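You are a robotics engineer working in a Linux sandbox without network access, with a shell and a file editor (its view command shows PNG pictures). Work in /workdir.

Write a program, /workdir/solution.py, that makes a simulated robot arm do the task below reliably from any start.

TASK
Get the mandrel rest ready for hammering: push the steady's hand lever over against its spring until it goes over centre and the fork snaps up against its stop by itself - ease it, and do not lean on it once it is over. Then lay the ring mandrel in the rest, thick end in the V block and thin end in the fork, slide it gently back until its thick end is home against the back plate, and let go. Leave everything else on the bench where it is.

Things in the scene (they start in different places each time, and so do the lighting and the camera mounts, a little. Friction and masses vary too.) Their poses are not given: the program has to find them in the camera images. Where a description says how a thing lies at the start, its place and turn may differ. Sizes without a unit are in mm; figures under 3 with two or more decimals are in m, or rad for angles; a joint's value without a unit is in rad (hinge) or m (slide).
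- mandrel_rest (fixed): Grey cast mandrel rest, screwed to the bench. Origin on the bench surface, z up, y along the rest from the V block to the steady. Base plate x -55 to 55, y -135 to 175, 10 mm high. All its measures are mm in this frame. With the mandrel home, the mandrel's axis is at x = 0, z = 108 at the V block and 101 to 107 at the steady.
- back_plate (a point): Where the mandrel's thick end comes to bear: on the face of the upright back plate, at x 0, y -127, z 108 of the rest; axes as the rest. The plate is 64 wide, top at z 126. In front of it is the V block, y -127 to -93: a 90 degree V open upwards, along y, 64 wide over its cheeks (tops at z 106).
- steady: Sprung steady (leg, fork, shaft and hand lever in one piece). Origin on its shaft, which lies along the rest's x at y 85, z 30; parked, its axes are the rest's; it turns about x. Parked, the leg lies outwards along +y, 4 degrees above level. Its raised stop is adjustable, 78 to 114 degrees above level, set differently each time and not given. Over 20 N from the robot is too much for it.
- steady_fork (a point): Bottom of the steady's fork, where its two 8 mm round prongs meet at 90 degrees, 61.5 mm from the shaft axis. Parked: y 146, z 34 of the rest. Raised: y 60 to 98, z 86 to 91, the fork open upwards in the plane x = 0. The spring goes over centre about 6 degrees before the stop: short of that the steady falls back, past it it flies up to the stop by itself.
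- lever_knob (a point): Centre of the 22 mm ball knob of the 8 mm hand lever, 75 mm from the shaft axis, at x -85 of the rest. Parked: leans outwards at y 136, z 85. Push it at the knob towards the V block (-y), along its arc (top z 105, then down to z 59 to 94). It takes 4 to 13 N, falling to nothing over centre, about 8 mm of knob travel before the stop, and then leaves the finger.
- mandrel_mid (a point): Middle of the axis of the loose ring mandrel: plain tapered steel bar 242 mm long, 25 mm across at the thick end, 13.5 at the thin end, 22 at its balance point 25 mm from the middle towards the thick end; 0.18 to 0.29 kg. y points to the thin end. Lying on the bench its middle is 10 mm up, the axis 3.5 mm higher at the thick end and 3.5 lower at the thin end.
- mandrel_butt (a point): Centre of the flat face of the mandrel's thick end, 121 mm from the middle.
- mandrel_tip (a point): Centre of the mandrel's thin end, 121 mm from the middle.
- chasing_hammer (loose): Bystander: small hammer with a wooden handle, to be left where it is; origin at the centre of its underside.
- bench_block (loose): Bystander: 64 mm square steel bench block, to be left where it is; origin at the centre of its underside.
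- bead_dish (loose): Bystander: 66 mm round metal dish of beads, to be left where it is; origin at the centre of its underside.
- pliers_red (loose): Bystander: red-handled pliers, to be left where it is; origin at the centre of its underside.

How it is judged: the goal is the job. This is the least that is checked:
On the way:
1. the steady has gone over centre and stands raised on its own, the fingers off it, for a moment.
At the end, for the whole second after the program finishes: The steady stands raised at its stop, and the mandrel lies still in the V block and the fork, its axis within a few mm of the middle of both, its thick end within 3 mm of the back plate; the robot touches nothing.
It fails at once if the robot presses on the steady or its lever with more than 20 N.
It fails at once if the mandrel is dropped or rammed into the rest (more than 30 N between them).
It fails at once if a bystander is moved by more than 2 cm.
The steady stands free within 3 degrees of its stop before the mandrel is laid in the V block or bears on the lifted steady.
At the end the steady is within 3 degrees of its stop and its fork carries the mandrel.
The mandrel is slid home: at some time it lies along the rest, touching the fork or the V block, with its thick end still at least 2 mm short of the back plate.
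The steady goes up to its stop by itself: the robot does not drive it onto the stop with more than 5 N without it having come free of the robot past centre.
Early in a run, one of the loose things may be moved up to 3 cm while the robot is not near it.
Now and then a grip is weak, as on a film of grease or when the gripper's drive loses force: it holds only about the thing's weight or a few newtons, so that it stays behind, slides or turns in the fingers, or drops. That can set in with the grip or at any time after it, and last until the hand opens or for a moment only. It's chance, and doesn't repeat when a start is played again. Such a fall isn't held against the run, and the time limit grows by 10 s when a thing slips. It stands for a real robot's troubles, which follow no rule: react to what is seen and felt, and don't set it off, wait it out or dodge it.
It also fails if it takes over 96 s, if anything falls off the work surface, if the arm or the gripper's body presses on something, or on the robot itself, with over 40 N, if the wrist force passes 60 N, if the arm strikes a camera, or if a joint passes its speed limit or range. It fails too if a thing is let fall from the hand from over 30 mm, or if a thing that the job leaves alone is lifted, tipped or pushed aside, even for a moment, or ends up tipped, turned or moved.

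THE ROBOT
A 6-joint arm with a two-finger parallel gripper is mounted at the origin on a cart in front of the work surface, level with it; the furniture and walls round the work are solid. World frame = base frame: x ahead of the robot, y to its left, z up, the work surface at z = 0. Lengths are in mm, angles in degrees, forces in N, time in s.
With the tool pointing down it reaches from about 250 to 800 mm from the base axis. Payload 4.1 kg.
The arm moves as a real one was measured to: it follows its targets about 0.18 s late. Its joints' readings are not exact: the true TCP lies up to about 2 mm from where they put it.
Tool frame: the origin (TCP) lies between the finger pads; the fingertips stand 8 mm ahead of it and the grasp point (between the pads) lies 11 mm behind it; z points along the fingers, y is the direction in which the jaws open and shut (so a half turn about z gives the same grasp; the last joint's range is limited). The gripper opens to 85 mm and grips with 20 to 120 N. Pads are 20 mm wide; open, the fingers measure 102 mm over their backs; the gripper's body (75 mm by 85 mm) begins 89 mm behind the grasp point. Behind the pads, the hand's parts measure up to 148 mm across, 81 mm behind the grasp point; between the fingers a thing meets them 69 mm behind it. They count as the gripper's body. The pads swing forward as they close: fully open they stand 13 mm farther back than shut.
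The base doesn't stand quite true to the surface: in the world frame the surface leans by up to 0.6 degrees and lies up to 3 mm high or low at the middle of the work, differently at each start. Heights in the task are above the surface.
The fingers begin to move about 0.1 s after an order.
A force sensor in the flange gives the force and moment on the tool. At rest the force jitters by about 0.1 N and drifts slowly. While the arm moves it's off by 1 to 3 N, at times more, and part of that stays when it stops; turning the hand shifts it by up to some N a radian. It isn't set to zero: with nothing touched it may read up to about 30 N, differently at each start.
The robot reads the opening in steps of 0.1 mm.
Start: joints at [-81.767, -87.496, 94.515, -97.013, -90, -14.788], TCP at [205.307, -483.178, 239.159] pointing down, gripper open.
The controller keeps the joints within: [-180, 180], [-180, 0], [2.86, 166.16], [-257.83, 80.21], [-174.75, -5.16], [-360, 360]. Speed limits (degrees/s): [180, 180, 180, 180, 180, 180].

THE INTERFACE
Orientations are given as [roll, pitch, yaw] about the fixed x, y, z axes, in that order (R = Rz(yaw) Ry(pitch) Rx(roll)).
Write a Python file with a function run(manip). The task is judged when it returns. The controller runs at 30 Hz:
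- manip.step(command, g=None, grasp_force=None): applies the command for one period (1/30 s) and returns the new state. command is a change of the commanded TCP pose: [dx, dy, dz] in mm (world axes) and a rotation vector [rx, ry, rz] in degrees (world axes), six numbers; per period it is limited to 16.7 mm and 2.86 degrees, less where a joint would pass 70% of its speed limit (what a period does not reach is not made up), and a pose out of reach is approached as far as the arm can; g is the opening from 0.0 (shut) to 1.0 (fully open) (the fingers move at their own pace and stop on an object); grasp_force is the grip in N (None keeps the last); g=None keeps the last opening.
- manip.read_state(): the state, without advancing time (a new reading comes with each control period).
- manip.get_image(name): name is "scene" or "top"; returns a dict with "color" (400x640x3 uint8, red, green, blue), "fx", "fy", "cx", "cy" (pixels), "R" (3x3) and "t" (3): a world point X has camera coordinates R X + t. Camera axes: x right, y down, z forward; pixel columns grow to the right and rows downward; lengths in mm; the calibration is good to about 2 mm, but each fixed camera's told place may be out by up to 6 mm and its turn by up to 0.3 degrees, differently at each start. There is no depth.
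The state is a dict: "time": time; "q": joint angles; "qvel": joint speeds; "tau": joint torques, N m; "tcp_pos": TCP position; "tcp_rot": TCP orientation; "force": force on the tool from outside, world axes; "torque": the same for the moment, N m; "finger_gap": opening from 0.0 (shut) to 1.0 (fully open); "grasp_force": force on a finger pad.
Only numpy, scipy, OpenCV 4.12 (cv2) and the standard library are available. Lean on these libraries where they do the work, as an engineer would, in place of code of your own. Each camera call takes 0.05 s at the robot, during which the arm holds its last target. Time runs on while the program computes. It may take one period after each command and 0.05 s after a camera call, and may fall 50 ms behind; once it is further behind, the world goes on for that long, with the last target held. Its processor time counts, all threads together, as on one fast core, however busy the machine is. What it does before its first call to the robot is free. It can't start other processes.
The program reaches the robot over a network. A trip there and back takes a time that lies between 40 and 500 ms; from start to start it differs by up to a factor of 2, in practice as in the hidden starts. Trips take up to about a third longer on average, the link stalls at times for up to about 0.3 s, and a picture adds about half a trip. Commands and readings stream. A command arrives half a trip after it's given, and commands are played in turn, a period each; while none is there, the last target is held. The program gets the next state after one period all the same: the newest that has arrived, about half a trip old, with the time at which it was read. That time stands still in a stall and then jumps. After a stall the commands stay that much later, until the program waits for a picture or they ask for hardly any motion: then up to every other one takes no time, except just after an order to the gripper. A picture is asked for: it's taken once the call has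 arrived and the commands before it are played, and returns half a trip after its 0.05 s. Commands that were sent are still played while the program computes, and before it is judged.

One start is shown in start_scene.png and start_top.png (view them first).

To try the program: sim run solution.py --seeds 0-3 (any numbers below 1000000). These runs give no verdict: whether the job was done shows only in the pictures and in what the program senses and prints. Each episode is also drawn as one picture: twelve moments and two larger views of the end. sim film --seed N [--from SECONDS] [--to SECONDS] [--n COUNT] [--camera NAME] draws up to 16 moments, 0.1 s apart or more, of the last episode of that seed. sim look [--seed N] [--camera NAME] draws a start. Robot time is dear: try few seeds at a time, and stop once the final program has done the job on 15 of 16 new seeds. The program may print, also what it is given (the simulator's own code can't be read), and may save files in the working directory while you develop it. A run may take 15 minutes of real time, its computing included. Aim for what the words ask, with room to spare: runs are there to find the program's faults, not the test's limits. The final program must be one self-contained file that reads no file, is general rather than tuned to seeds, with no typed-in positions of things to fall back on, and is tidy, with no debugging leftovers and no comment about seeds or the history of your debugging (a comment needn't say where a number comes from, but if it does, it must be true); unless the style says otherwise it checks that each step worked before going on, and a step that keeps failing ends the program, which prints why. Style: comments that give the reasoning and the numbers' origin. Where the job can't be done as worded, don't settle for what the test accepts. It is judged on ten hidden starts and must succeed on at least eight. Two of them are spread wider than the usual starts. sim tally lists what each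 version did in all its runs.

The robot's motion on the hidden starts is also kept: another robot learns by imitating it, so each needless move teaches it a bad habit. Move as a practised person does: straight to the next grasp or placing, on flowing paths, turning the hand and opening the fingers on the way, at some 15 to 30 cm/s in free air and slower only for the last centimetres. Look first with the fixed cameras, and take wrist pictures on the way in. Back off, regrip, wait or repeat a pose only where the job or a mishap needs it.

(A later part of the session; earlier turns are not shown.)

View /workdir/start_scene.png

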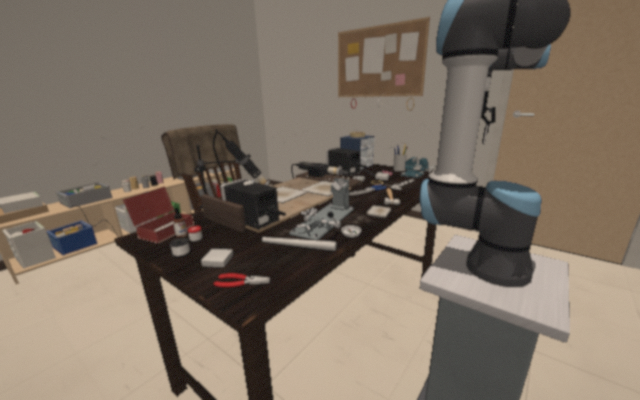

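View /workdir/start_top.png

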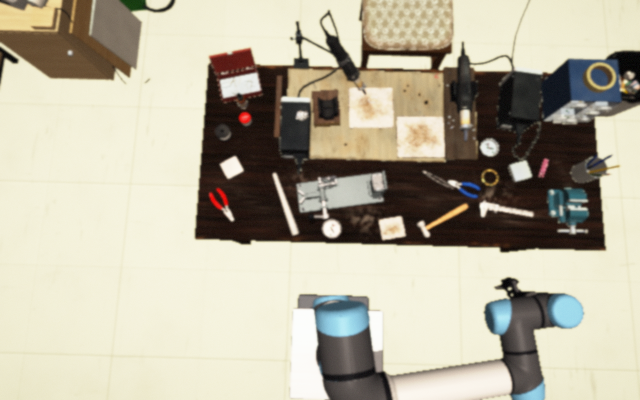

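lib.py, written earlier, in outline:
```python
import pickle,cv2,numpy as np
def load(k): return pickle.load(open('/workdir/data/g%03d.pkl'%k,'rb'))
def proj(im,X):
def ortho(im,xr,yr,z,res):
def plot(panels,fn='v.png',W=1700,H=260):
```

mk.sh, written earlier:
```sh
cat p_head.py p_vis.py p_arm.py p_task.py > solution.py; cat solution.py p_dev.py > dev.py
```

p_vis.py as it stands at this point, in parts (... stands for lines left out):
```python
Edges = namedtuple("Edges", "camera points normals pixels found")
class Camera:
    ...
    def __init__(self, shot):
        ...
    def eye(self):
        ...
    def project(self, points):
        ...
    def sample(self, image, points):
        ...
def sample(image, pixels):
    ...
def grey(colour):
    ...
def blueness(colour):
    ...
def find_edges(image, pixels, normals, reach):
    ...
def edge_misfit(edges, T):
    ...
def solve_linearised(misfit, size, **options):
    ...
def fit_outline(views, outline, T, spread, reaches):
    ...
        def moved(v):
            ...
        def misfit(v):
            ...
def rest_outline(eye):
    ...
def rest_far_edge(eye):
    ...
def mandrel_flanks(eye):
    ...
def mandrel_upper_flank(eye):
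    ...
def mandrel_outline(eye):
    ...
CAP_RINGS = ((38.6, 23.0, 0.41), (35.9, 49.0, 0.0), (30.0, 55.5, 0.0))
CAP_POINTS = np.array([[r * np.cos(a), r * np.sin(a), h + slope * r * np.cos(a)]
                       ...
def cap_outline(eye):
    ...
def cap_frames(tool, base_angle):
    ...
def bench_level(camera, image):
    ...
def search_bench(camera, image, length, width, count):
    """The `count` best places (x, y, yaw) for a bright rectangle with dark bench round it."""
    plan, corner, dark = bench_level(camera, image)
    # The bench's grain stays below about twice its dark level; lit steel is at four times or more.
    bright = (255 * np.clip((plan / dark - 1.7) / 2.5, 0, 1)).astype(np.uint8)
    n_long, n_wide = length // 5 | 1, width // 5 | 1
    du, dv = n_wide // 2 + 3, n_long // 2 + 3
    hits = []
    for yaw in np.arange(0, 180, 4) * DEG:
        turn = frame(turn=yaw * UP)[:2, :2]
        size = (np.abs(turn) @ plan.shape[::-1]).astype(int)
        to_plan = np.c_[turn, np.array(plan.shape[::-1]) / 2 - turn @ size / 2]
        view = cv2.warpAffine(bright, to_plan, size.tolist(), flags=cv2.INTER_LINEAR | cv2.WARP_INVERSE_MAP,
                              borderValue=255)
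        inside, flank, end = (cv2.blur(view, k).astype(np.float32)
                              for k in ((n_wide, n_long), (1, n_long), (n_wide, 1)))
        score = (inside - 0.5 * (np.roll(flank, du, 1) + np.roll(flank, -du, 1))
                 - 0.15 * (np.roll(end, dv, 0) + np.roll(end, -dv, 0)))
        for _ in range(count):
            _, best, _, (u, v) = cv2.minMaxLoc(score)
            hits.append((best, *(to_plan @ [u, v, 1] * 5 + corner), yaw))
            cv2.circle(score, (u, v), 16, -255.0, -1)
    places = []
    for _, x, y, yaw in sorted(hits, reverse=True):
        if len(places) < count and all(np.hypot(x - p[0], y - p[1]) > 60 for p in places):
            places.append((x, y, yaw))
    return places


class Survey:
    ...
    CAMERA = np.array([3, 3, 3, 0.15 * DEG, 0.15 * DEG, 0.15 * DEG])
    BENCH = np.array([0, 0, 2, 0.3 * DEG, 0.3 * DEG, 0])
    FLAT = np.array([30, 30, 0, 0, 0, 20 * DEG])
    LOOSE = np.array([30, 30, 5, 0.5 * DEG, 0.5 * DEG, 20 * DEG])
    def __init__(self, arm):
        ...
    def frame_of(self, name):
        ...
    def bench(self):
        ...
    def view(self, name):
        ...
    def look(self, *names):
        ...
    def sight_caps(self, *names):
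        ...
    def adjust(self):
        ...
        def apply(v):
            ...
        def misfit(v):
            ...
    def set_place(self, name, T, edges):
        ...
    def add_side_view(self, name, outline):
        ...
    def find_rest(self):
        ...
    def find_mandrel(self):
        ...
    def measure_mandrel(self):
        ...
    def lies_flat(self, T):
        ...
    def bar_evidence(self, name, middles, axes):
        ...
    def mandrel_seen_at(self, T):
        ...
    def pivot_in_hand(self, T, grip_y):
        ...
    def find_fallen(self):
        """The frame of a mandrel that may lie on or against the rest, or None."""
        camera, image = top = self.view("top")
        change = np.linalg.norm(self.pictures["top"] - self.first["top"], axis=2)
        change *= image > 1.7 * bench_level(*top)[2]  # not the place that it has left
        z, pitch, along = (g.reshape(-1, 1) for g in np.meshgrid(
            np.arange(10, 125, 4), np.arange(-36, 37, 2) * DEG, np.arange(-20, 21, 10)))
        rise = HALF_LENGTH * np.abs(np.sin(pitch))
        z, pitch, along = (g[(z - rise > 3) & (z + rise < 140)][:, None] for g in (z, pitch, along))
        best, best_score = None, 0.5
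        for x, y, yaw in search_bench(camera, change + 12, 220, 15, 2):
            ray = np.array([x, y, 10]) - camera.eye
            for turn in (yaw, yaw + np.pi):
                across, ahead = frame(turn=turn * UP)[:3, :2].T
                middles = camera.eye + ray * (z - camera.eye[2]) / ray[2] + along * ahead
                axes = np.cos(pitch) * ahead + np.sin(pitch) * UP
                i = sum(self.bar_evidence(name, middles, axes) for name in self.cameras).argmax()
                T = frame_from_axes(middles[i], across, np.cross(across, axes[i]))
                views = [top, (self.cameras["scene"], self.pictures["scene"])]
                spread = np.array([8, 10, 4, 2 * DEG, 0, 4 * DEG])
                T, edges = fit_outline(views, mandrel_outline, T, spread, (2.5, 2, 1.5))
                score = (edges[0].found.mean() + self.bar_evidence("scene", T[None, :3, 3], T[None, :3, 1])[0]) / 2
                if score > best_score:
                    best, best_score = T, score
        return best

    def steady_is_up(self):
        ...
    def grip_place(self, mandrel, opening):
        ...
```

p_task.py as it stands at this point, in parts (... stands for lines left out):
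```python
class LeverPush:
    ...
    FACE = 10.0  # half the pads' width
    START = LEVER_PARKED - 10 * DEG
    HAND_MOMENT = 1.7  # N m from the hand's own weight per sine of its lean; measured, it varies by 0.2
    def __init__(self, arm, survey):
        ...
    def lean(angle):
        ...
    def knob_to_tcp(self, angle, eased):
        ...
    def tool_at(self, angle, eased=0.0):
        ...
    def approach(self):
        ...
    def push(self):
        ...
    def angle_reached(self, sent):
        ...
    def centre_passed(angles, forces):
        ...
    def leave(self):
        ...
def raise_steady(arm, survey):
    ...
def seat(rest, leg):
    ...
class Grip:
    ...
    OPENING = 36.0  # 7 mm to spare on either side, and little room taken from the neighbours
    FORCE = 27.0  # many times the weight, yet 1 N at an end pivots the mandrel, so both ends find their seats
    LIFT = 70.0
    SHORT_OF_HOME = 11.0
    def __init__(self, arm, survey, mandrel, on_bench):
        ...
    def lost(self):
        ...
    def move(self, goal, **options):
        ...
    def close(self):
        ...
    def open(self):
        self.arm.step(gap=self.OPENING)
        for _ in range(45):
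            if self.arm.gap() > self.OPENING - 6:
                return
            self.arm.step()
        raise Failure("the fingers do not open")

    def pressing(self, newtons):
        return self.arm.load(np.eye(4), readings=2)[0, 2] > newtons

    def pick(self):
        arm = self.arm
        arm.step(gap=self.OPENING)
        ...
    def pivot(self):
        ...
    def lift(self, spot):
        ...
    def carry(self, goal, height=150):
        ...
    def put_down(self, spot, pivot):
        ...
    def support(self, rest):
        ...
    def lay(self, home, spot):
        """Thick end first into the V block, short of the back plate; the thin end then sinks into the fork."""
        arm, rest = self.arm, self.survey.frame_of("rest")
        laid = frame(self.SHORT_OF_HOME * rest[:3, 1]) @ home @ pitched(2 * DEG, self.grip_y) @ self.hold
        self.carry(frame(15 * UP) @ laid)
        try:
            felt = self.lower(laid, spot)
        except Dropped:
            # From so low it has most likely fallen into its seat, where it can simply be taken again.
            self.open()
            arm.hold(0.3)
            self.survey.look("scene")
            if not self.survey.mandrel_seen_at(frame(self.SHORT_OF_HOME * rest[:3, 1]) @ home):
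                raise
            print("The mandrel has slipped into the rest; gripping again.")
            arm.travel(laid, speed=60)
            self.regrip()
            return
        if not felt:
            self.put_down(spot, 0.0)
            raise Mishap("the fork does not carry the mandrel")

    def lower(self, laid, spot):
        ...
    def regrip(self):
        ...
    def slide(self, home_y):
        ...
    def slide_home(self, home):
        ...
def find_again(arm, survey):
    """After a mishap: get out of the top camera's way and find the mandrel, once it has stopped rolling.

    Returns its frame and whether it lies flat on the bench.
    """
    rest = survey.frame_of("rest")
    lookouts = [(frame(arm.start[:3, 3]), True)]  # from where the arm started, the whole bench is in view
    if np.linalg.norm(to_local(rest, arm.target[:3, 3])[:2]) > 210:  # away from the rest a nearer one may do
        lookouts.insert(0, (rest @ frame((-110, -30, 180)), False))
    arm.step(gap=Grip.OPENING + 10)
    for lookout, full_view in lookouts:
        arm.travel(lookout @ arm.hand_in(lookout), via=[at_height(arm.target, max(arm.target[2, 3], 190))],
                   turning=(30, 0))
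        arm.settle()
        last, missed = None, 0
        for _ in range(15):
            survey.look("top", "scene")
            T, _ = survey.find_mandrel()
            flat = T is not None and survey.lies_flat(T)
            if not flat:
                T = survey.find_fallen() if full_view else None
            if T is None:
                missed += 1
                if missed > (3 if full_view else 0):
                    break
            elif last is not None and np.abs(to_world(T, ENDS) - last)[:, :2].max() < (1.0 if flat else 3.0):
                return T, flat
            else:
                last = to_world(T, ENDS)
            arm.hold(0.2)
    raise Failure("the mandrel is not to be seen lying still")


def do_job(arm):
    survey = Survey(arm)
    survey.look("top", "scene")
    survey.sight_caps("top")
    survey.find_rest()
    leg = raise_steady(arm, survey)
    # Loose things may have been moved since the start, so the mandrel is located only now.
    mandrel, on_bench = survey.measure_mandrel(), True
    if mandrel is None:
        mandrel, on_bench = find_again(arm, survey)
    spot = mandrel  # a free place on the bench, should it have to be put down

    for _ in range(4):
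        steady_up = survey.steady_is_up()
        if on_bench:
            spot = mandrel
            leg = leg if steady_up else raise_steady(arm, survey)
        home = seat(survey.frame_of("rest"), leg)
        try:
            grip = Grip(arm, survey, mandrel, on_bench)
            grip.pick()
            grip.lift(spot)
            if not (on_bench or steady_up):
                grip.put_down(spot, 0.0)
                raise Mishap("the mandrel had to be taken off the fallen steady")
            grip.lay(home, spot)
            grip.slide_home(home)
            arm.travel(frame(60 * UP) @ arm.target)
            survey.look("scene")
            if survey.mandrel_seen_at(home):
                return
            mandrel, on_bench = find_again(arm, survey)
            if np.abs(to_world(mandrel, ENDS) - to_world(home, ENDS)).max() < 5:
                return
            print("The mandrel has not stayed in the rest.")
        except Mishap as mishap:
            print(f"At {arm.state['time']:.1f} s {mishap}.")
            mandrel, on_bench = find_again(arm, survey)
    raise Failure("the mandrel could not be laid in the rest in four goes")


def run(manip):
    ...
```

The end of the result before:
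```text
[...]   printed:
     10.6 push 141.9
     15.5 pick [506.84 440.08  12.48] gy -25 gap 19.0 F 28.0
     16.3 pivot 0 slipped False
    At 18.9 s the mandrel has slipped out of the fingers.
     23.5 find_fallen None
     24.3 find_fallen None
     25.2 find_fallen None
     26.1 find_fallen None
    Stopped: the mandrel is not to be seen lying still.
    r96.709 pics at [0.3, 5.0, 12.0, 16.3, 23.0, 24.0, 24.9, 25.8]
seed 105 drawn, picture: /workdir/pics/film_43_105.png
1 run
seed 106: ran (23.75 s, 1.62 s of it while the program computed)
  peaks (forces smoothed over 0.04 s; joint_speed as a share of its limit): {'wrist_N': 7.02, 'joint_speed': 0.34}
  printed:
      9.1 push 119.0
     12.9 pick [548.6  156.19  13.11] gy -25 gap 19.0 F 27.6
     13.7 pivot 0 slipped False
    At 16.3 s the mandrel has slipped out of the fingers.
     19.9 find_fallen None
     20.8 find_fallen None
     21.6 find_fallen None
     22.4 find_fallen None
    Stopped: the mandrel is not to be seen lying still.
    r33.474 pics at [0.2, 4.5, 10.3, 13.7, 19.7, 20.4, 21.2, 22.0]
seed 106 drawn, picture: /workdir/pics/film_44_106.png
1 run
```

```bash
cd /workdir; python3 - <<'E'
from lib import *
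rows=[]
for n in ('r96.709','r33.474'):
  P=pickle.load(open('data/%s.pkl'%n,'rb'))['pics']
  rows+=[np.hstack([cv2.resize(x,None,fx=5,fy=5,interpolation=cv2.INTER_CUBIC) for x in (p[2]['color'][140:250,240:420],p[3]['color'][165:275,230:390])]) for p in (P[-1],)]
cv2.imwrite('v2.png',np.vstack(rows)[...,::-1])
E
```

View /workdir/v2.png

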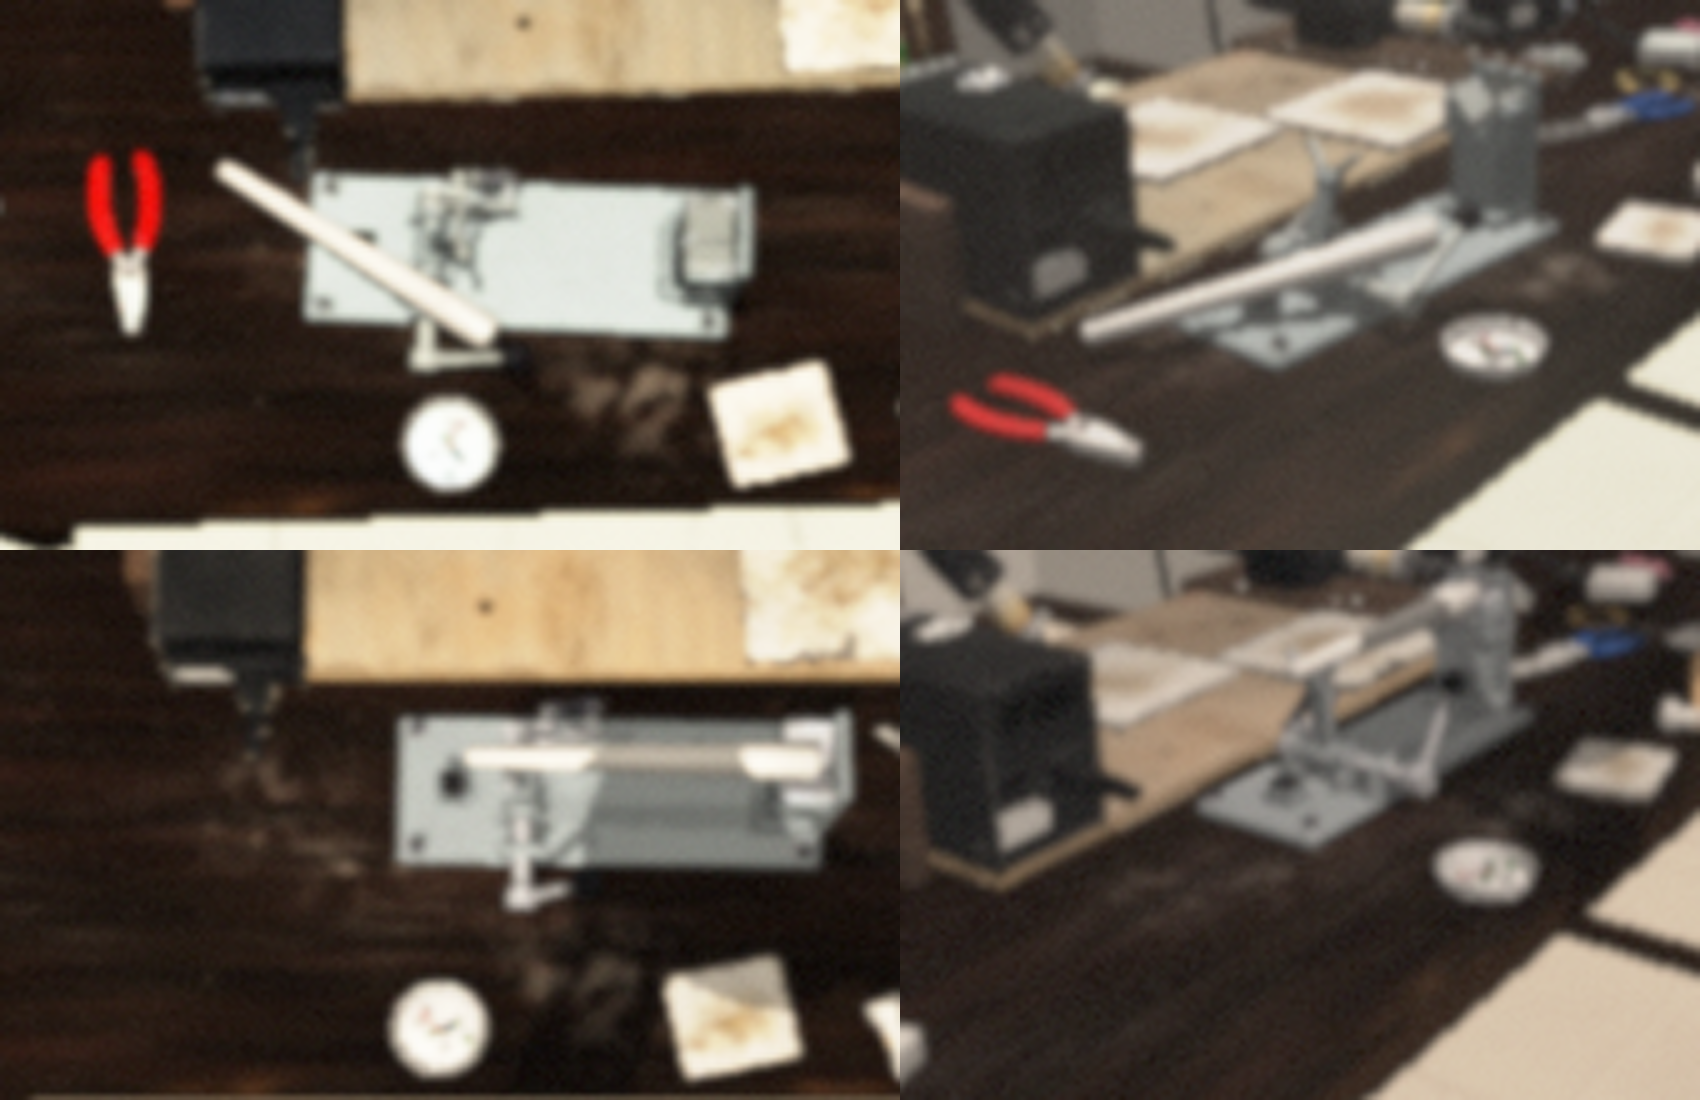

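```bash
cd /workdir; cat > ff.py <<'E'
exec(open('replay.py').read())
def prep(n,i=-1):
    d=pickle.load(open('data/%s.pkl'%n,'rb')); P=d['pics']; a=FA(); s=Survey(a); a.set(P[0]); s.look('top','scene'); s.sight_caps('top'); s.find_rest()
    for j in (1,2): a.set(P[j]); s.look('top','scene'); s.sight_caps('top','scene'); s.adjust()
    s.add_side_view('rest',rest_far_edge); s.measure_mandrel(); a.set(P[i]); s.look('top','scene'); return s
if __name__=='__main__':
  V=[]
  for n in ('r96.709','r33.474','r72.653'):
    s=prep(n); camera,image=top=s.view('top')
    ch=np.linalg.norm(s.pictures['top']-s.first['top'],axis=2); ch*=image>1.7*bench_level(*top)[2]
    print([np.array(p)*[1,1,57.3] for p in search_bench(camera,ch+12,220,15,4)],s.frame_of('rest')[:3,3],bench_level(camera,ch+12)[2])
    V.append(cv2.resize(np.clip(ch[100:330,150:560]*3,0,255).astype(np.uint8),None,fx=2,fy=2))
  cv2.imwrite('v2.png',np.vstack(V))
E
python3 ff.py
```

View /workdir/v2.png

```text
[array([627.83, 708.15,  92.01]), array([ 627.66, -713.14,   88.01]), array([ 472.34, -713.14,   92.01]), array([472.17, 708.15,  88.01])] [575.51 -23.42   0.8 ] 12.0
[array([627.83, 708.15,  92.01]), array([ 627.66, -713.14,   88.01]), array([ 472.34, -713.14,   92.01]), array([472.17, 708.15,  88.01])] [ 610.31 -124.93    0.94] 12.0
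[array([627.83, 708.15,  92.01]), array([ 627.66, -713.14,   88.01]), array([ 472.34, -713.14,   92.01]), array([472.17, 708.15,  88.01])] [ 590.1  -143.35    0.41] 12.0
```

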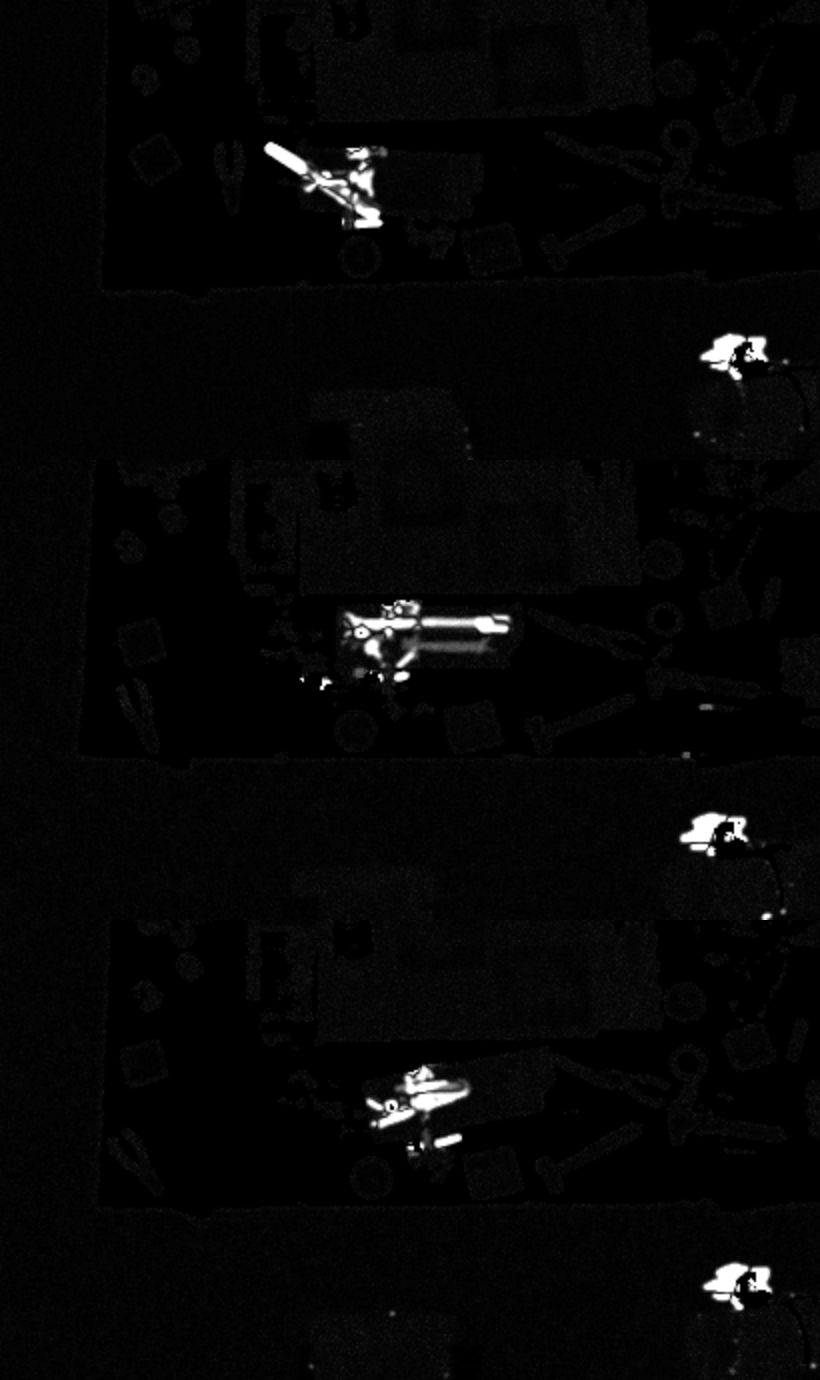

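```bash
cd /workdir; sed -i 's/borderValue=255)/borderMode=cv2.BORDER_REPLICATE)/' p_vis.py; sh mk.sh; cat > ff2.py <<'E'
exec(open('ff.py').read().split("if __name__")[0])
V=[]
for n in ('r96.709','r33.474','r72.653'):
    s=prep(n); camera,image=top=s.view('top')
    ch=np.linalg.norm(s.pictures['top']-s.first['top'],axis=2); ch*=image>1.7*bench_level(*top)[2]
    print([np.array(p)*[1,1,57.3] for p in search_bench(camera,ch+12,220,15,3)])
    o=fit_outline
    def fit_outline(v,ol,T,*a):
        r=o(v,ol,T,*a); R=s.frame_of('rest')
        print('  ',to_local(R,to_world(T,ENDS)).ravel().round(),to_local(R,to_world(r[0],ENDS)).ravel().round(1),[round(float(e.found.mean()),2) for e in r[1]],[s.bar_evidence(k,r[0][None,:3,3],r[0][None,:3,1]) for k in s.cameras]); return r
    t=time.process_time(); T=s.find_fallen(); fit_outline=o; print(time.process_time()-t, T is not None, s.find_mandrel()[0] is not None)
    row=[]
    for k in ('top','scene'):
        cam=s.cameras[k]; oo=cam.project(to_world(s.frame_of('rest'),(0,80,60))).round().astype(int)-[65,35]
        v=cv2.resize(s.pictures[k][oo[1]:oo[1]+70,oo[0]:oo[0]+130].astype(np.uint8),None,fx=7,fy=7,interpolation=cv2.INTER_CUBIC)
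        if T is not None:
            for q in cam.project(to_world(T,mandrel_outline(to_local(T,cam.eye))[0])): cv2.circle(v,tuple(map(int,((q-oo+.5)*7))),2,(255,0,0),-1)
        row.append(v)
    V.append(np.hstack(row))
cv2.imwrite('v2.png',np.vstack(V)[...,::-1])
E
python3 ff2.py
```

View /workdir/v2.png

```text
[array([ 265., -700.,    0.]), array([ -97.79, -586.  ,   72.01]), array([ 159.37, -655.26,   84.01])]
   [-254. -749.   17. -270. -540.  138.] [-274.2 -754.5   19.5 -258.  -532.6  114.7] [0.04, 0.41] [array([0.34], dtype=float32), array([0.03], dtype=float32)]
   [-266. -598.    6. -247. -839.   14.] [-259.7 -596.4    8.  -227.8 -835.9   20.9] [0.02, 0.46] [array([0.19], dtype=float32), array([0.03], dtype=float32)]
   [-480. -604.  139. -701. -551.   56.] [-481.2 -607.9  139.5 -700.9 -549.9   56.2] [0.07, 0.0] [array([0.04], dtype=float32), array([0.04], dtype=float32)]
   [-708. -557.   52. -480. -612.  111.] [-704.  -560.8   61.4 -473.1 -628.5   87.1] [0.13, 0.19] [array([0.03], dtype=float32), array([0.03], dtype=float32)]
0.5415641070000001 False False
[array([ 165.38, -645.83,   84.01]), array([ 635., -165.,    0.]), array([ -93.15, -571.74,   72.01])]
   [-305. -526.   17. -541. -506.   67.] [-320.5 -512.2   17.  -556.2 -531.    68.3] [0.06, 0.72] [array([0.22], dtype=float32), array([0.05], dtype=float32)]
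   [-545. -519.   14. -303. -539.   14.] [-547.4 -532.4   16.7 -306.2 -551.2   12.5] [0.09, 0.63] [array([0.15], dtype=float32), array([0.06], dtype=float32)]
   [   2. -128.  109.   -3.  114.  109.] [  -0.2 -112.1  111.1   -0.5  129.9  107.8] [0.65, 0.57] [array([0.86], dtype=float32), array([0.75], dtype=float32)]
   [  -3.  114.  104.    2. -128.  114.] [   1.2  129.4   99.6    3.8 -112.3  111.6] [0.74, 0.59] [array([0.8], dtype=float32), array([0.7], dtype=float32)]
0.6310376369999999 True False
[array([ 165.91, -640.86,   84.01]), array([-102.67, -568.65,   72.01]), array([ 265., -690.,    0.])]
   [-391. -445.   22. -623. -376.    5.] [-397.4 -440.3   23.5 -630.4 -375.8   13.8] [0.11, 0.39] [array([0.23], dtype=float32), array([0.04], dtype=float32)]
   [-621. -373.   13. -390. -441.   30.] [-611.3 -377.5   20.  -378.2 -442.4   18.9] [0.17, 0.48] [array([0.21], dtype=float32), array([0.05], dtype=float32)]
   [-637. -346.   51. -847. -232.   17.] [-639.2 -331.8   64.5 -862.  -256.2    8.2] [0.19, 0.15] [array([0.03], dtype=float32), array([0.04], dtype=float32)]
   [-831. -228.   75. -620. -342.   41.] [-840.4 -242.4   73.  -620.1 -339.6   49.2] [0.13, 0.07] [array([0.03], dtype=float32), array([0.04], dtype=float32)]
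0.6027687259999999 False False
```

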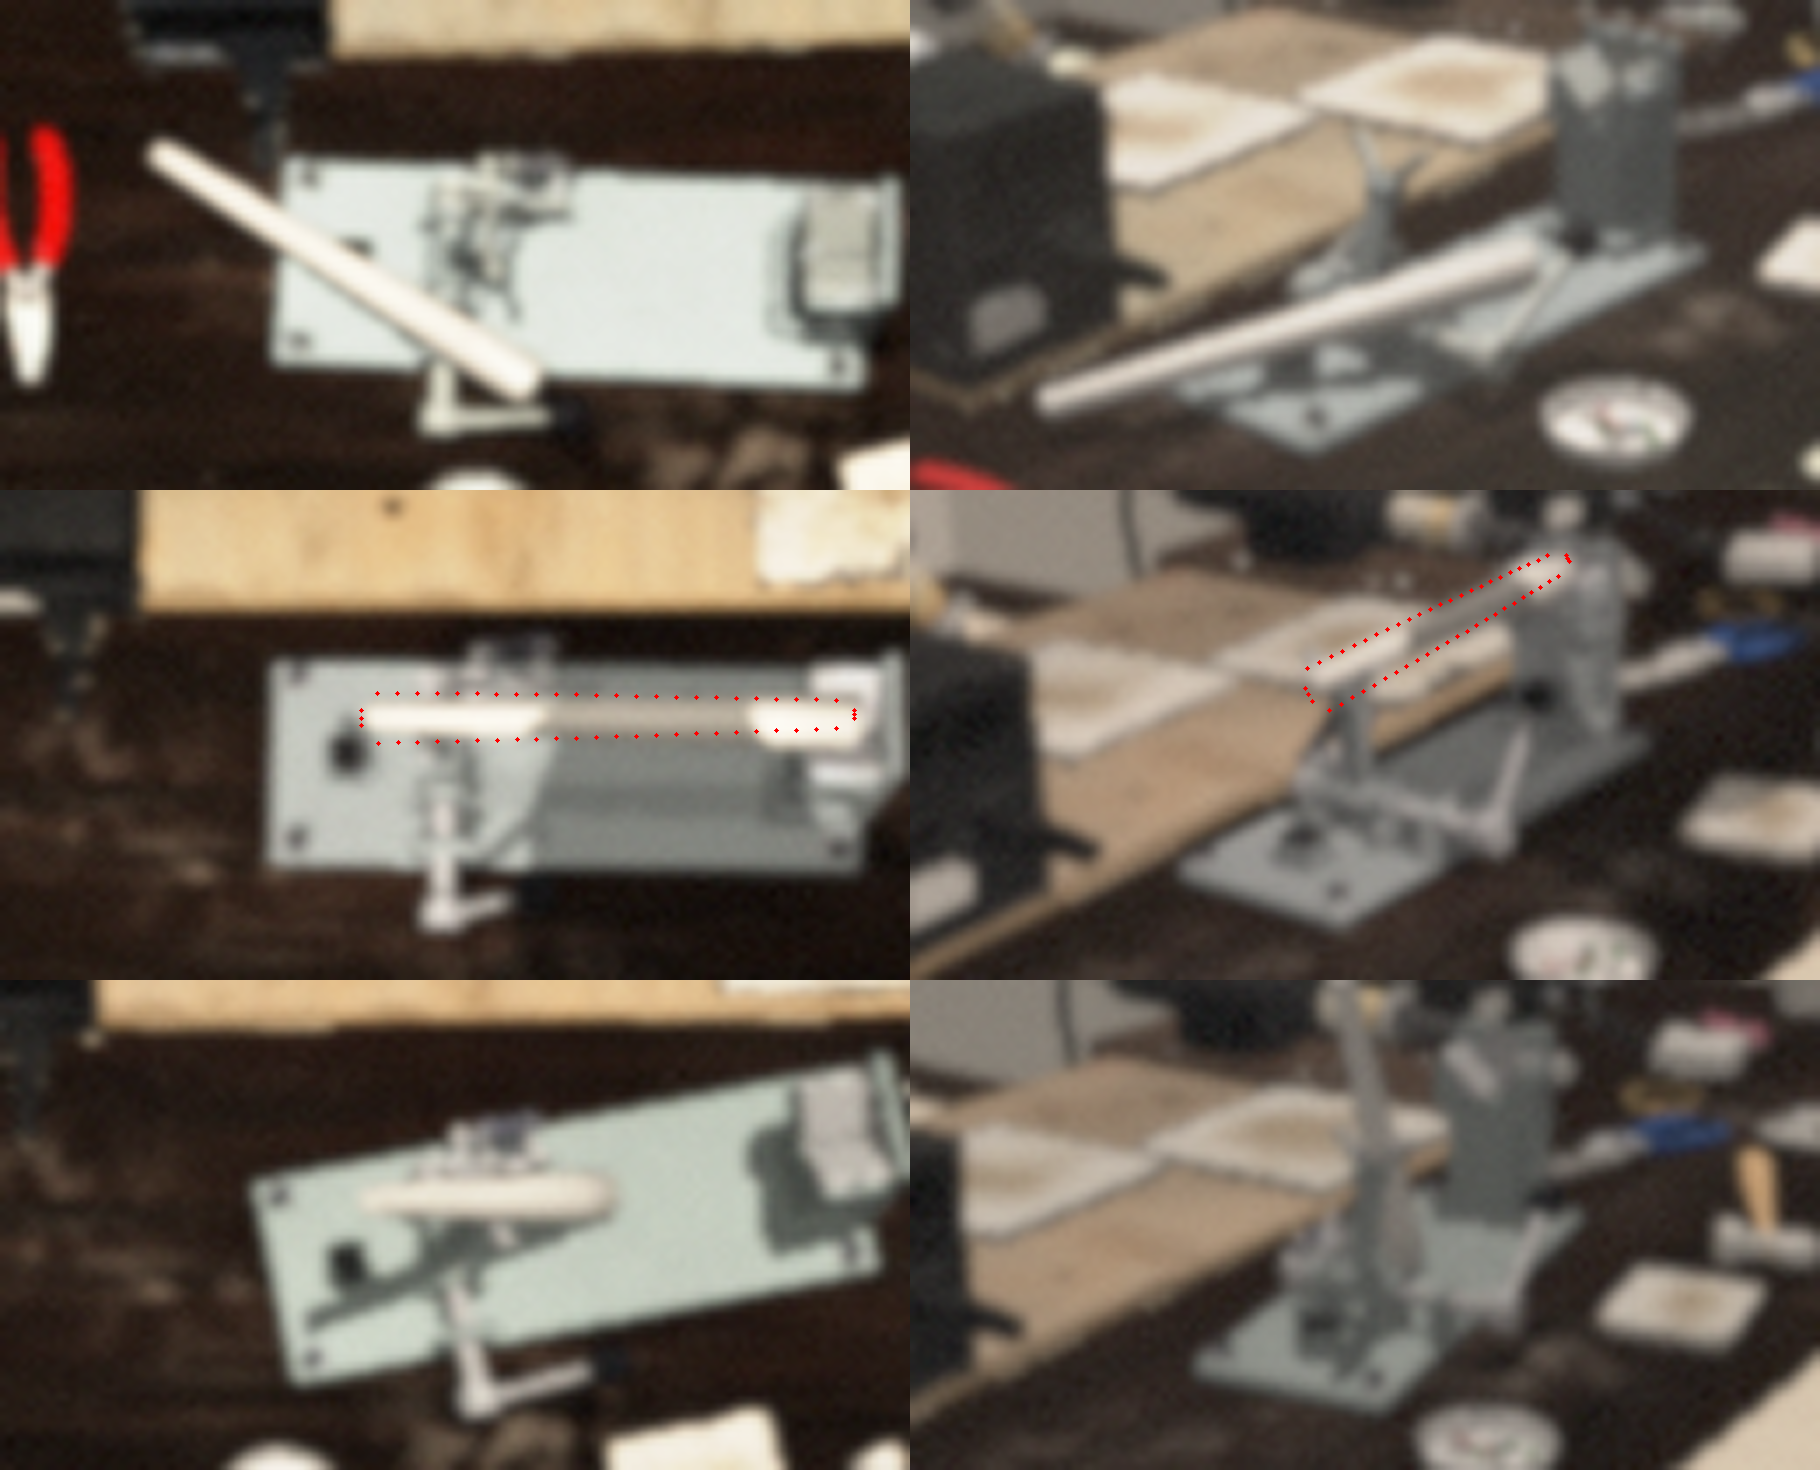

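```bash
cd /workdir; python3 - <<'E'
s=open('p_vis.py').read()
s=s.replace('''        view = cv2.warpAffine(bright, to_plan, size.tolist(), flags=cv2.INTER_LINEAR | cv2.WARP_INVERSE_MAP,
                              borderMode=cv2.BORDER_REPLICATE)
        inside, flank, end = (cv2.blur(view, k).astype(np.float32)
                              for k in ((n_wide, n_long), (1, n_long), (n_wide, 1)))
''','''        # Beyond the plan nothing counts as bright thing, and nothing as dark bench.
        thing, around = (cv2.warpAffine(bright, to_plan, size.tolist(), borderValue=beyond,
                                        flags=cv2.INTER_LINEAR | cv2.WARP_INVERSE_MAP) for beyond in (0, 255))
        inside, flank, end = (cv2.blur(view, k).astype(np.float32)
                              for view, k in ((thing, (n_wide, n_long)), (around, (1, n_long)), (around, (n_wide, 1))))
''')
s=s.replace('''                score = (edges[0].found.mean() + self.bar_evidence("scene", T[None, :3, 3], T[None, :3, 1])[0]) / 2
''','''                score = np.mean([self.bar_evidence(name, T[None, :3, 3], T[None, :3, 1]) for name in self.cameras])
''').replace("T, edges = fit_outline(views, mandrel_outline","T, _ = fit_outline(views, mandrel_outline").replace("best, best_score = None, 0.5","best, best_score = None, 0.6")
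s=s.replace("np.arange(-20, 21, 10)))","np.arange(-16, 17, 8)))")
open('p_vis.py','w').write(s)
s=open('p_task.py').read()
s=s.replace('''        self.carry(frame(15 * UP) @ laid)
        try:
''','''        above = frame(15 * UP) @ laid
        try:
            self.carry(above)
''').replace("# From so low it has most likely fallen into its seat, where it can simply be taken again.","# Late on the way it falls into its seat, where it can simply be taken again.").replace("arm.travel(laid, speed=60)","arm.travel(laid, via=[at_height(laid, arm.target[2, 3])], speed=80)")
s=s.replace('''            if not (on_bench or steady_up):
                grip.put_down(spot, 0.0)
                raise Mishap("the mandrel had to be taken off the fallen steady")
''','''            if not (on_bench or (steady_up and grip.holds_balance_point())):
                grip.put_down(spot, 0.0)
                raise Mishap("the mandrel was put back on the bench for a fresh start")
''')
s=s.replace('''    def pressing(self''','''    def holds_balance_point(self):
        """Squeezing the 22 mm there, the opening reads 18.8 to 19.3; elsewhere the taper changes that."""
        return abs(self.held_gap - 19) < 0.6

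    def pressing(self''')
open('p_task.py','w').write(s)
E
sh mk.sh; python3 ff2.py; python3 - <<'E'
exec(open('replay.py').read())
sh=[]
for k in range(27):
    a=FA(); d=load(k); a.set((0,d['s'],d['top'][0],None)); s=Survey(a); s.look('top'); s.sight_caps('top'); s.find_rest(); T,e=s.find_mandrel()
    sh.append((len(s.caps),s.edges['rest'][0][0].found.mean(),heading(s.frame_of('rest'))/DEG,e.found.mean(),s.grip_place(T,36)))
print(np.array(sh).T)
E
```

View /workdir/v2.png

```text
[array([ 265., -700.,    0.]), array([590.56, 128.13, 144.01]), array([640.52, 196.9 , 144.01])]
   [-253. -755.   13. -269. -546.  134.] [-272.4 -764.7   16.3 -260.5 -541.5  109.2] [0.04, 0.39] [array([0.35], dtype=float32), array([0.03], dtype=float32)]
   [-268. -563.  107. -250. -797.   49.] [-259.3 -568.3   92.5 -276.1 -802.1   32.4] [0.06, 0.76] [array([0.25], dtype=float32), array([0.03], dtype=float32)]
   [ 54. 244.  16. -70.  44.  74.] [ 51.  240.7  26.1 -69.6  34.3  64. ] [0.78, 0.44] [array([0.82], dtype=float32), array([0.82], dtype=float32)]
   [-70.  43.  70.  54. 244.  20.] [-71.7  36.   70.7  49.8 239.6  22.2] [0.59, 0.85] [array([0.85], dtype=float32), array([0.88], dtype=float32)]
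0.4824771120000002 True False
[array([ 635., -165.,    0.]), array([640., -80.,   0.]), array([ 631.83, -226.09,  172.01])]
   [   2. -132.  109.   -3.  110.  109.] [  -2.9 -138.8  114.5    5.5  102.9  105.1] [0.72, 0.48] [array([0.85], dtype=float32), array([0.7], dtype=float32)]
   [  -3.  110.  104.    2. -132.  114.] [   3.6  101.8   98.7    1.7 -139.8  113. ] [0.69, 0.57] [array([0.77], dtype=float32), array([0.69], dtype=float32)]
   [  6. -84. 101.   1. 157. 109.] [  8.1 -69.9 101.8  -5.8 171.4 112.1] [0.67, 0.69] [array([0.71], dtype=float32), array([0.64], dtype=float32)]
   [  4. 156.  80.   8. -84. 114.] [  3.3 152.   85.8   3.5 -88.  117. ] [0.7, 0.43] [array([0.79], dtype=float32), array([0.6], dtype=float32)]
0.5752572869999999 True False
[array([ 265., -690.,    0.]), array([572.66, -76.89,  20.  ]), array([ 265., -605.,    0.])]
   [-430. -540.    5. -392. -333.  126.] [-412.1 -537.3   -4.5 -390.1 -338.9  132.4] [0.02, 0.11] [array([0.3], dtype=float32), array([0.04], dtype=float32)]
   [-396. -357.  134. -434. -559.    6.] [-402.5 -366.4  127.6 -454.7 -558.   -10.8] [0.02, 0.09] [array([0.29], dtype=float32), array([0.03], dtype=float32)]
   [ 12. -35.   9. -28. 204.  18.] [ 20.6 -36.   20.5 -33.3 199.9  17.2] [0.07, 0.67] [array([0.54], dtype=float32), array([0.54], dtype=float32)]
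   [-32. 203.  67.   7. -28.   8.] [-48.9 221.7  75.6   4.7  -3.7   5.6] [0.11, 0.65] [array([0.59], dtype=float32), array([0.43], dtype=float32)]
0.5697901829999994 False False
[[  2.     2.     2.     2.     2.     2.     2.     2.     2.     2.     2.     2.     2.     2.     2.     2.     2.     2.     2.     2.     2.     2.     2.     2.     2.     2.     2.  ]
 [  1.     0.97   0.96   0.99   0.99   0.99   1.     0.99   1.     1.     1.     0.99   0.97   1.     0.97   0.99   0.95   0.99   1.     0.96   0.97   0.99   1.     1.     1.     1.     1.  ]
 [-14.25  12.81  -8.72   2.25 -12.11  -6.48   2.54  -0.19   2.83   7.82 -10.26  -1.19  -9.38  -7.07  10.44 -13.23  -4.24  -3.92 -12.05   1.07   0.89 -13.92   2.95  -4.66   0.15  -3.47  -1.18]
 [  0.94   1.     0.94   1.     1.     1.     1.     1.     1.     1.     1.     0.98   1.     0.96   1.     1.     1.     0.94   1.     1.     0.94   1.     1.     1.     1.     1.     1.  ]
 [-25.   -25.   -25.   -25.   -25.   -25.   -25.   -25.   -25.   -25.   -25.   -25.   -25.   -25.   -25.   -25.   -25.   -25.   -25.   -25.   -25.   -25.   -25.   -25.   -25.   -25.   -25.  ]]
```

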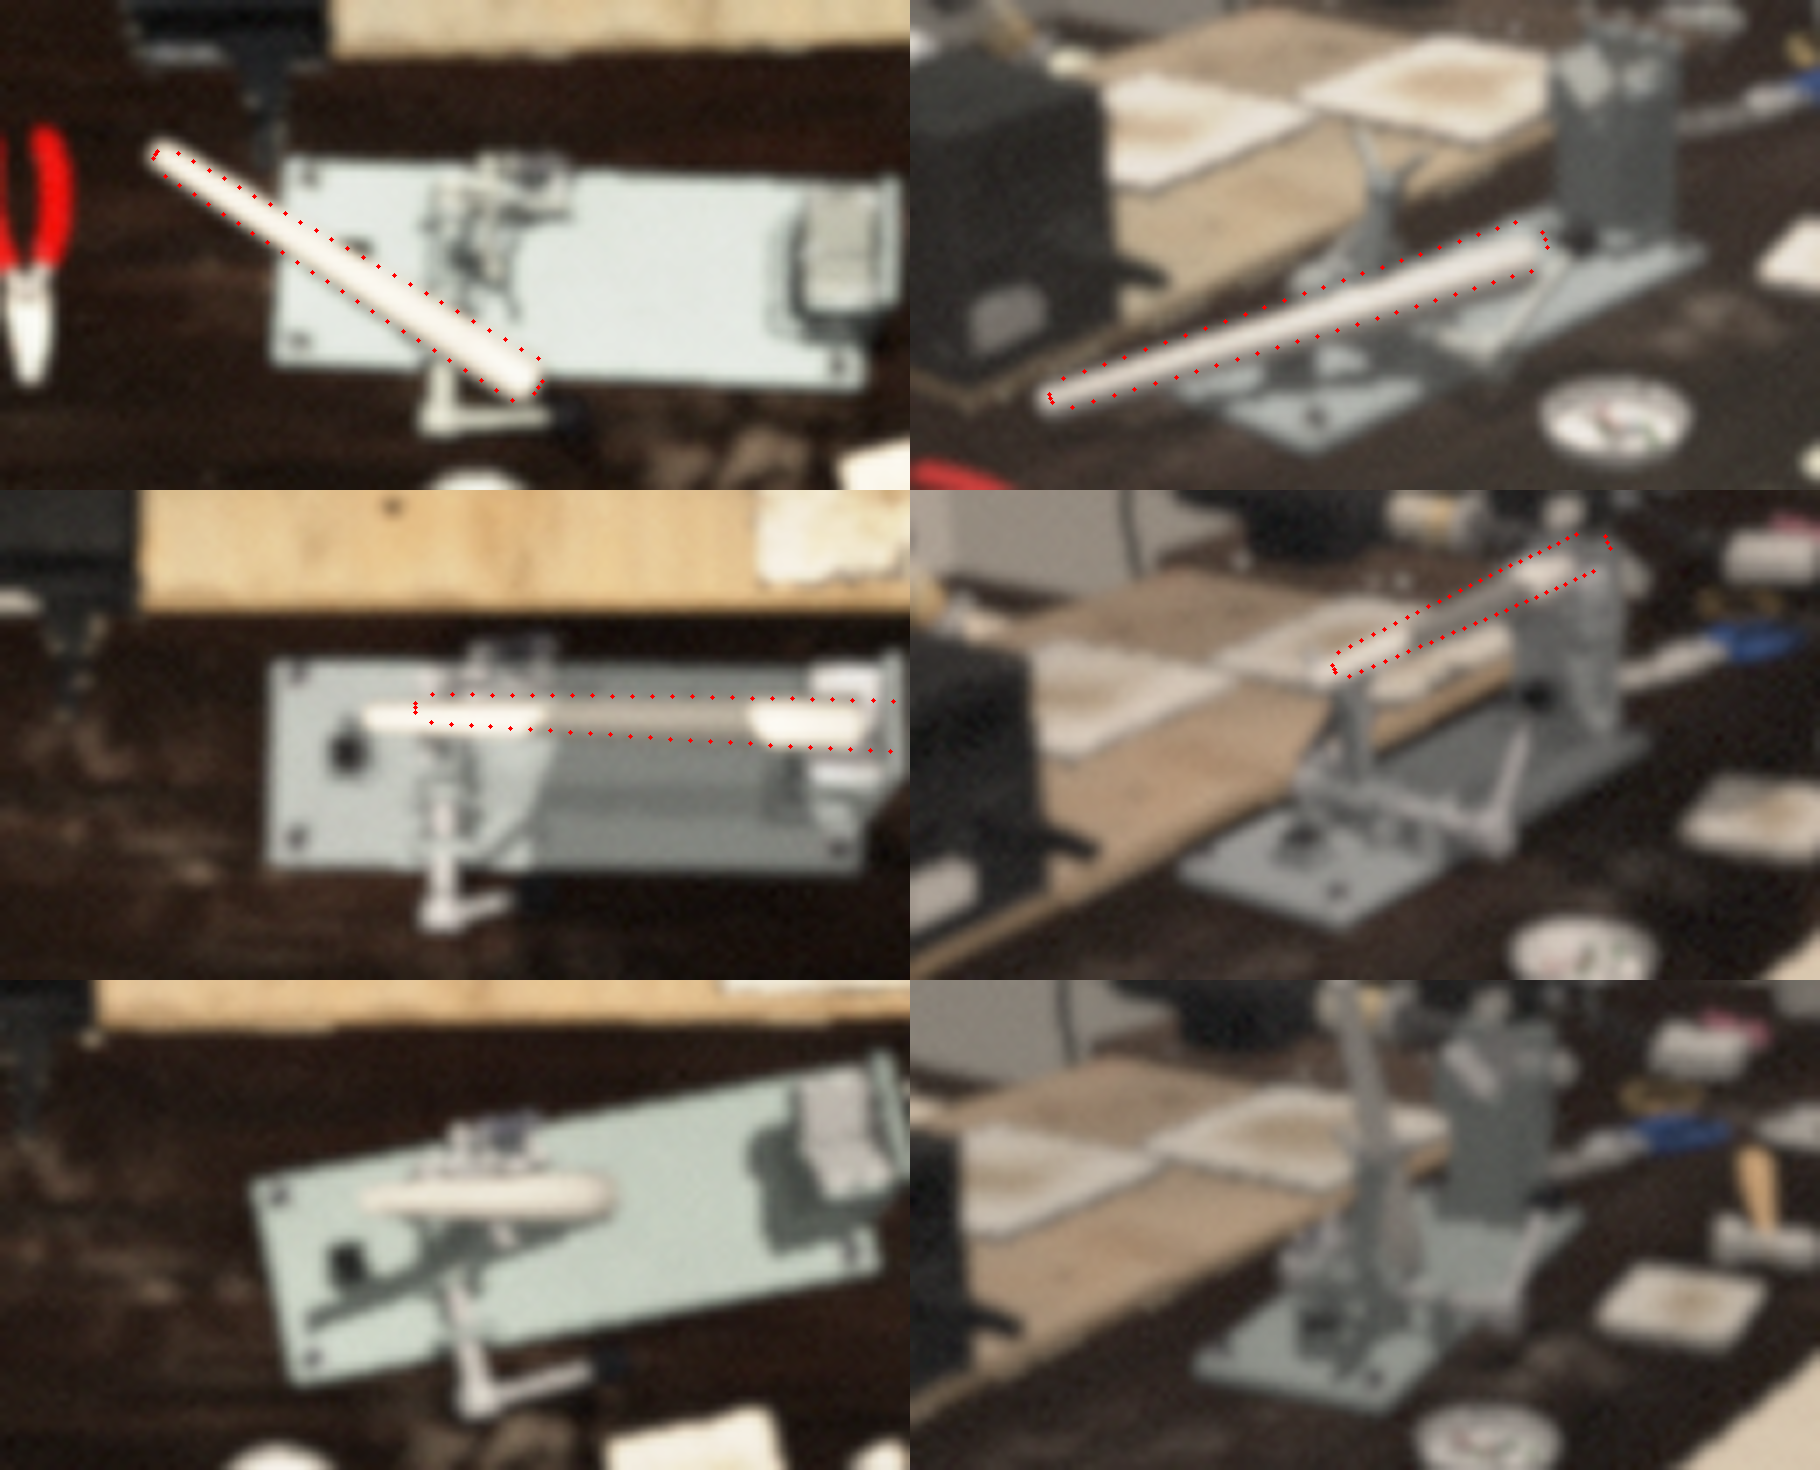

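```bash
cd /workdir; python3 - <<'E'
s=open('p_vis.py').read()
s=s.replace("change + 12, 220, 15, 2)","change + 12, 220, 15, 3)")
open('p_vis.py','w').write(s)
s=open('p_task.py').read()
a=s.index('    def holds_balance_point'); b=s.index('    def pressing'); s=s[:a]+s[b:]
s=s.replace("            if not (on_bench or (steady_up and grip.holds_balance_point())):\n","            if not on_bench:  # on the rest it was seen too roughly to be laid from this grip\n")
s=s.replace('''        steady_up = survey.steady_is_up()
        if on_bench:
            spot = mandrel
            leg = leg if steady_up else raise_steady(arm, survey)
''','''        if on_bench:
            spot = mandrel
            if not survey.steady_is_up():  # a falling mandrel can knock it back
                leg = raise_steady(arm, survey)
''')
s=s.replace("if np.abs(to_world(mandrel, ENDS) - to_world(home, ENDS)).max() < 5:\n                return","if np.abs(to_local(home, to_world(mandrel, ENDS))[:, [0, 2]]).max() < 8:\n                return  # it is in the rest after all, and the back plate was felt")
s=s.replace("for _ in range(4):\n        if on_bench","for _ in range(5):\n        if on_bench").replace("in four goes","in five goes")
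s=s.replace("(1.0 if flat else 3.0)","(1.0 if flat else 5.0)")
open('p_task.py','w').write(s)
E
sh mk.sh; (cat dev.py i_drop.py; echo YY=215) > t1.py; (cat dev.py i_drop.py; echo YY=-5)  > t2.py; sim run t1.py --seeds 105; sim run t2.py --seeds 106
```

```text
seed 105: ran (40.21 s, 0.42 s of it while the program computed)
  peaks (forces smoothed over 0.04 s; joint_speed as a share of its limit): {'wrist_N': 10.9, 'joint_speed': 0.57}
  printed:
     10.5 push 141.9
     15.5 pick [506.65 439.97  12.66] gy -25 gap 19.0 F 28.0
     16.4 pivot 0 slipped False
    At 19.9 s the mandrel has slipped out of the fingers.
     29.0 pick [487.12 174.84  12.34] gy -25 gap 19.0 F 27.6
     29.8 pivot 0 slipped False
     32.4 pivot 0 slipped False
     35.0 lay dz 1.6
     37.6 slide True [ -0.65   0.62 107.76] [-0.43  7.87  4.13] slipped False
    Done: the steady is up and the mandrel is home.
    r96.709 pics at [0.3, 4.8, 12.0, 16.4, 19.9, 23.9, 24.6, 29.8, 32.4, 38.9]
seed 105 drawn, picture: /workdir/pics/film_45_105.png
1 run
seed 106: ran (25.03 s, 0.47 s of it while the program computed)
  peaks (forces smoothed over 0.04 s; joint_speed as a share of its limit): {'wrist_N': 9.32, 'joint_speed': 0.34}
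  printed:
      9.1 push 119.0
     12.9 pick [548.43 156.27  13.34] gy -25 gap 19.0 F 27.6
     13.7 pivot 0 slipped False
    The mandrel has slipped into the rest; gripping again.
     18.6 lay dz 0.2
     22.4 slide True [  0.11  -1.27 107.83] [-0.85  8.26  4.81] slipped True
    Done: the steady is up and the mandrel is home.
    r33.474 pics at [0.2, 4.4, 10.3, 13.7, 17.1, 23.5]
seed 106 drawn, picture: /workdir/pics/film_46_106.png
1 run
```

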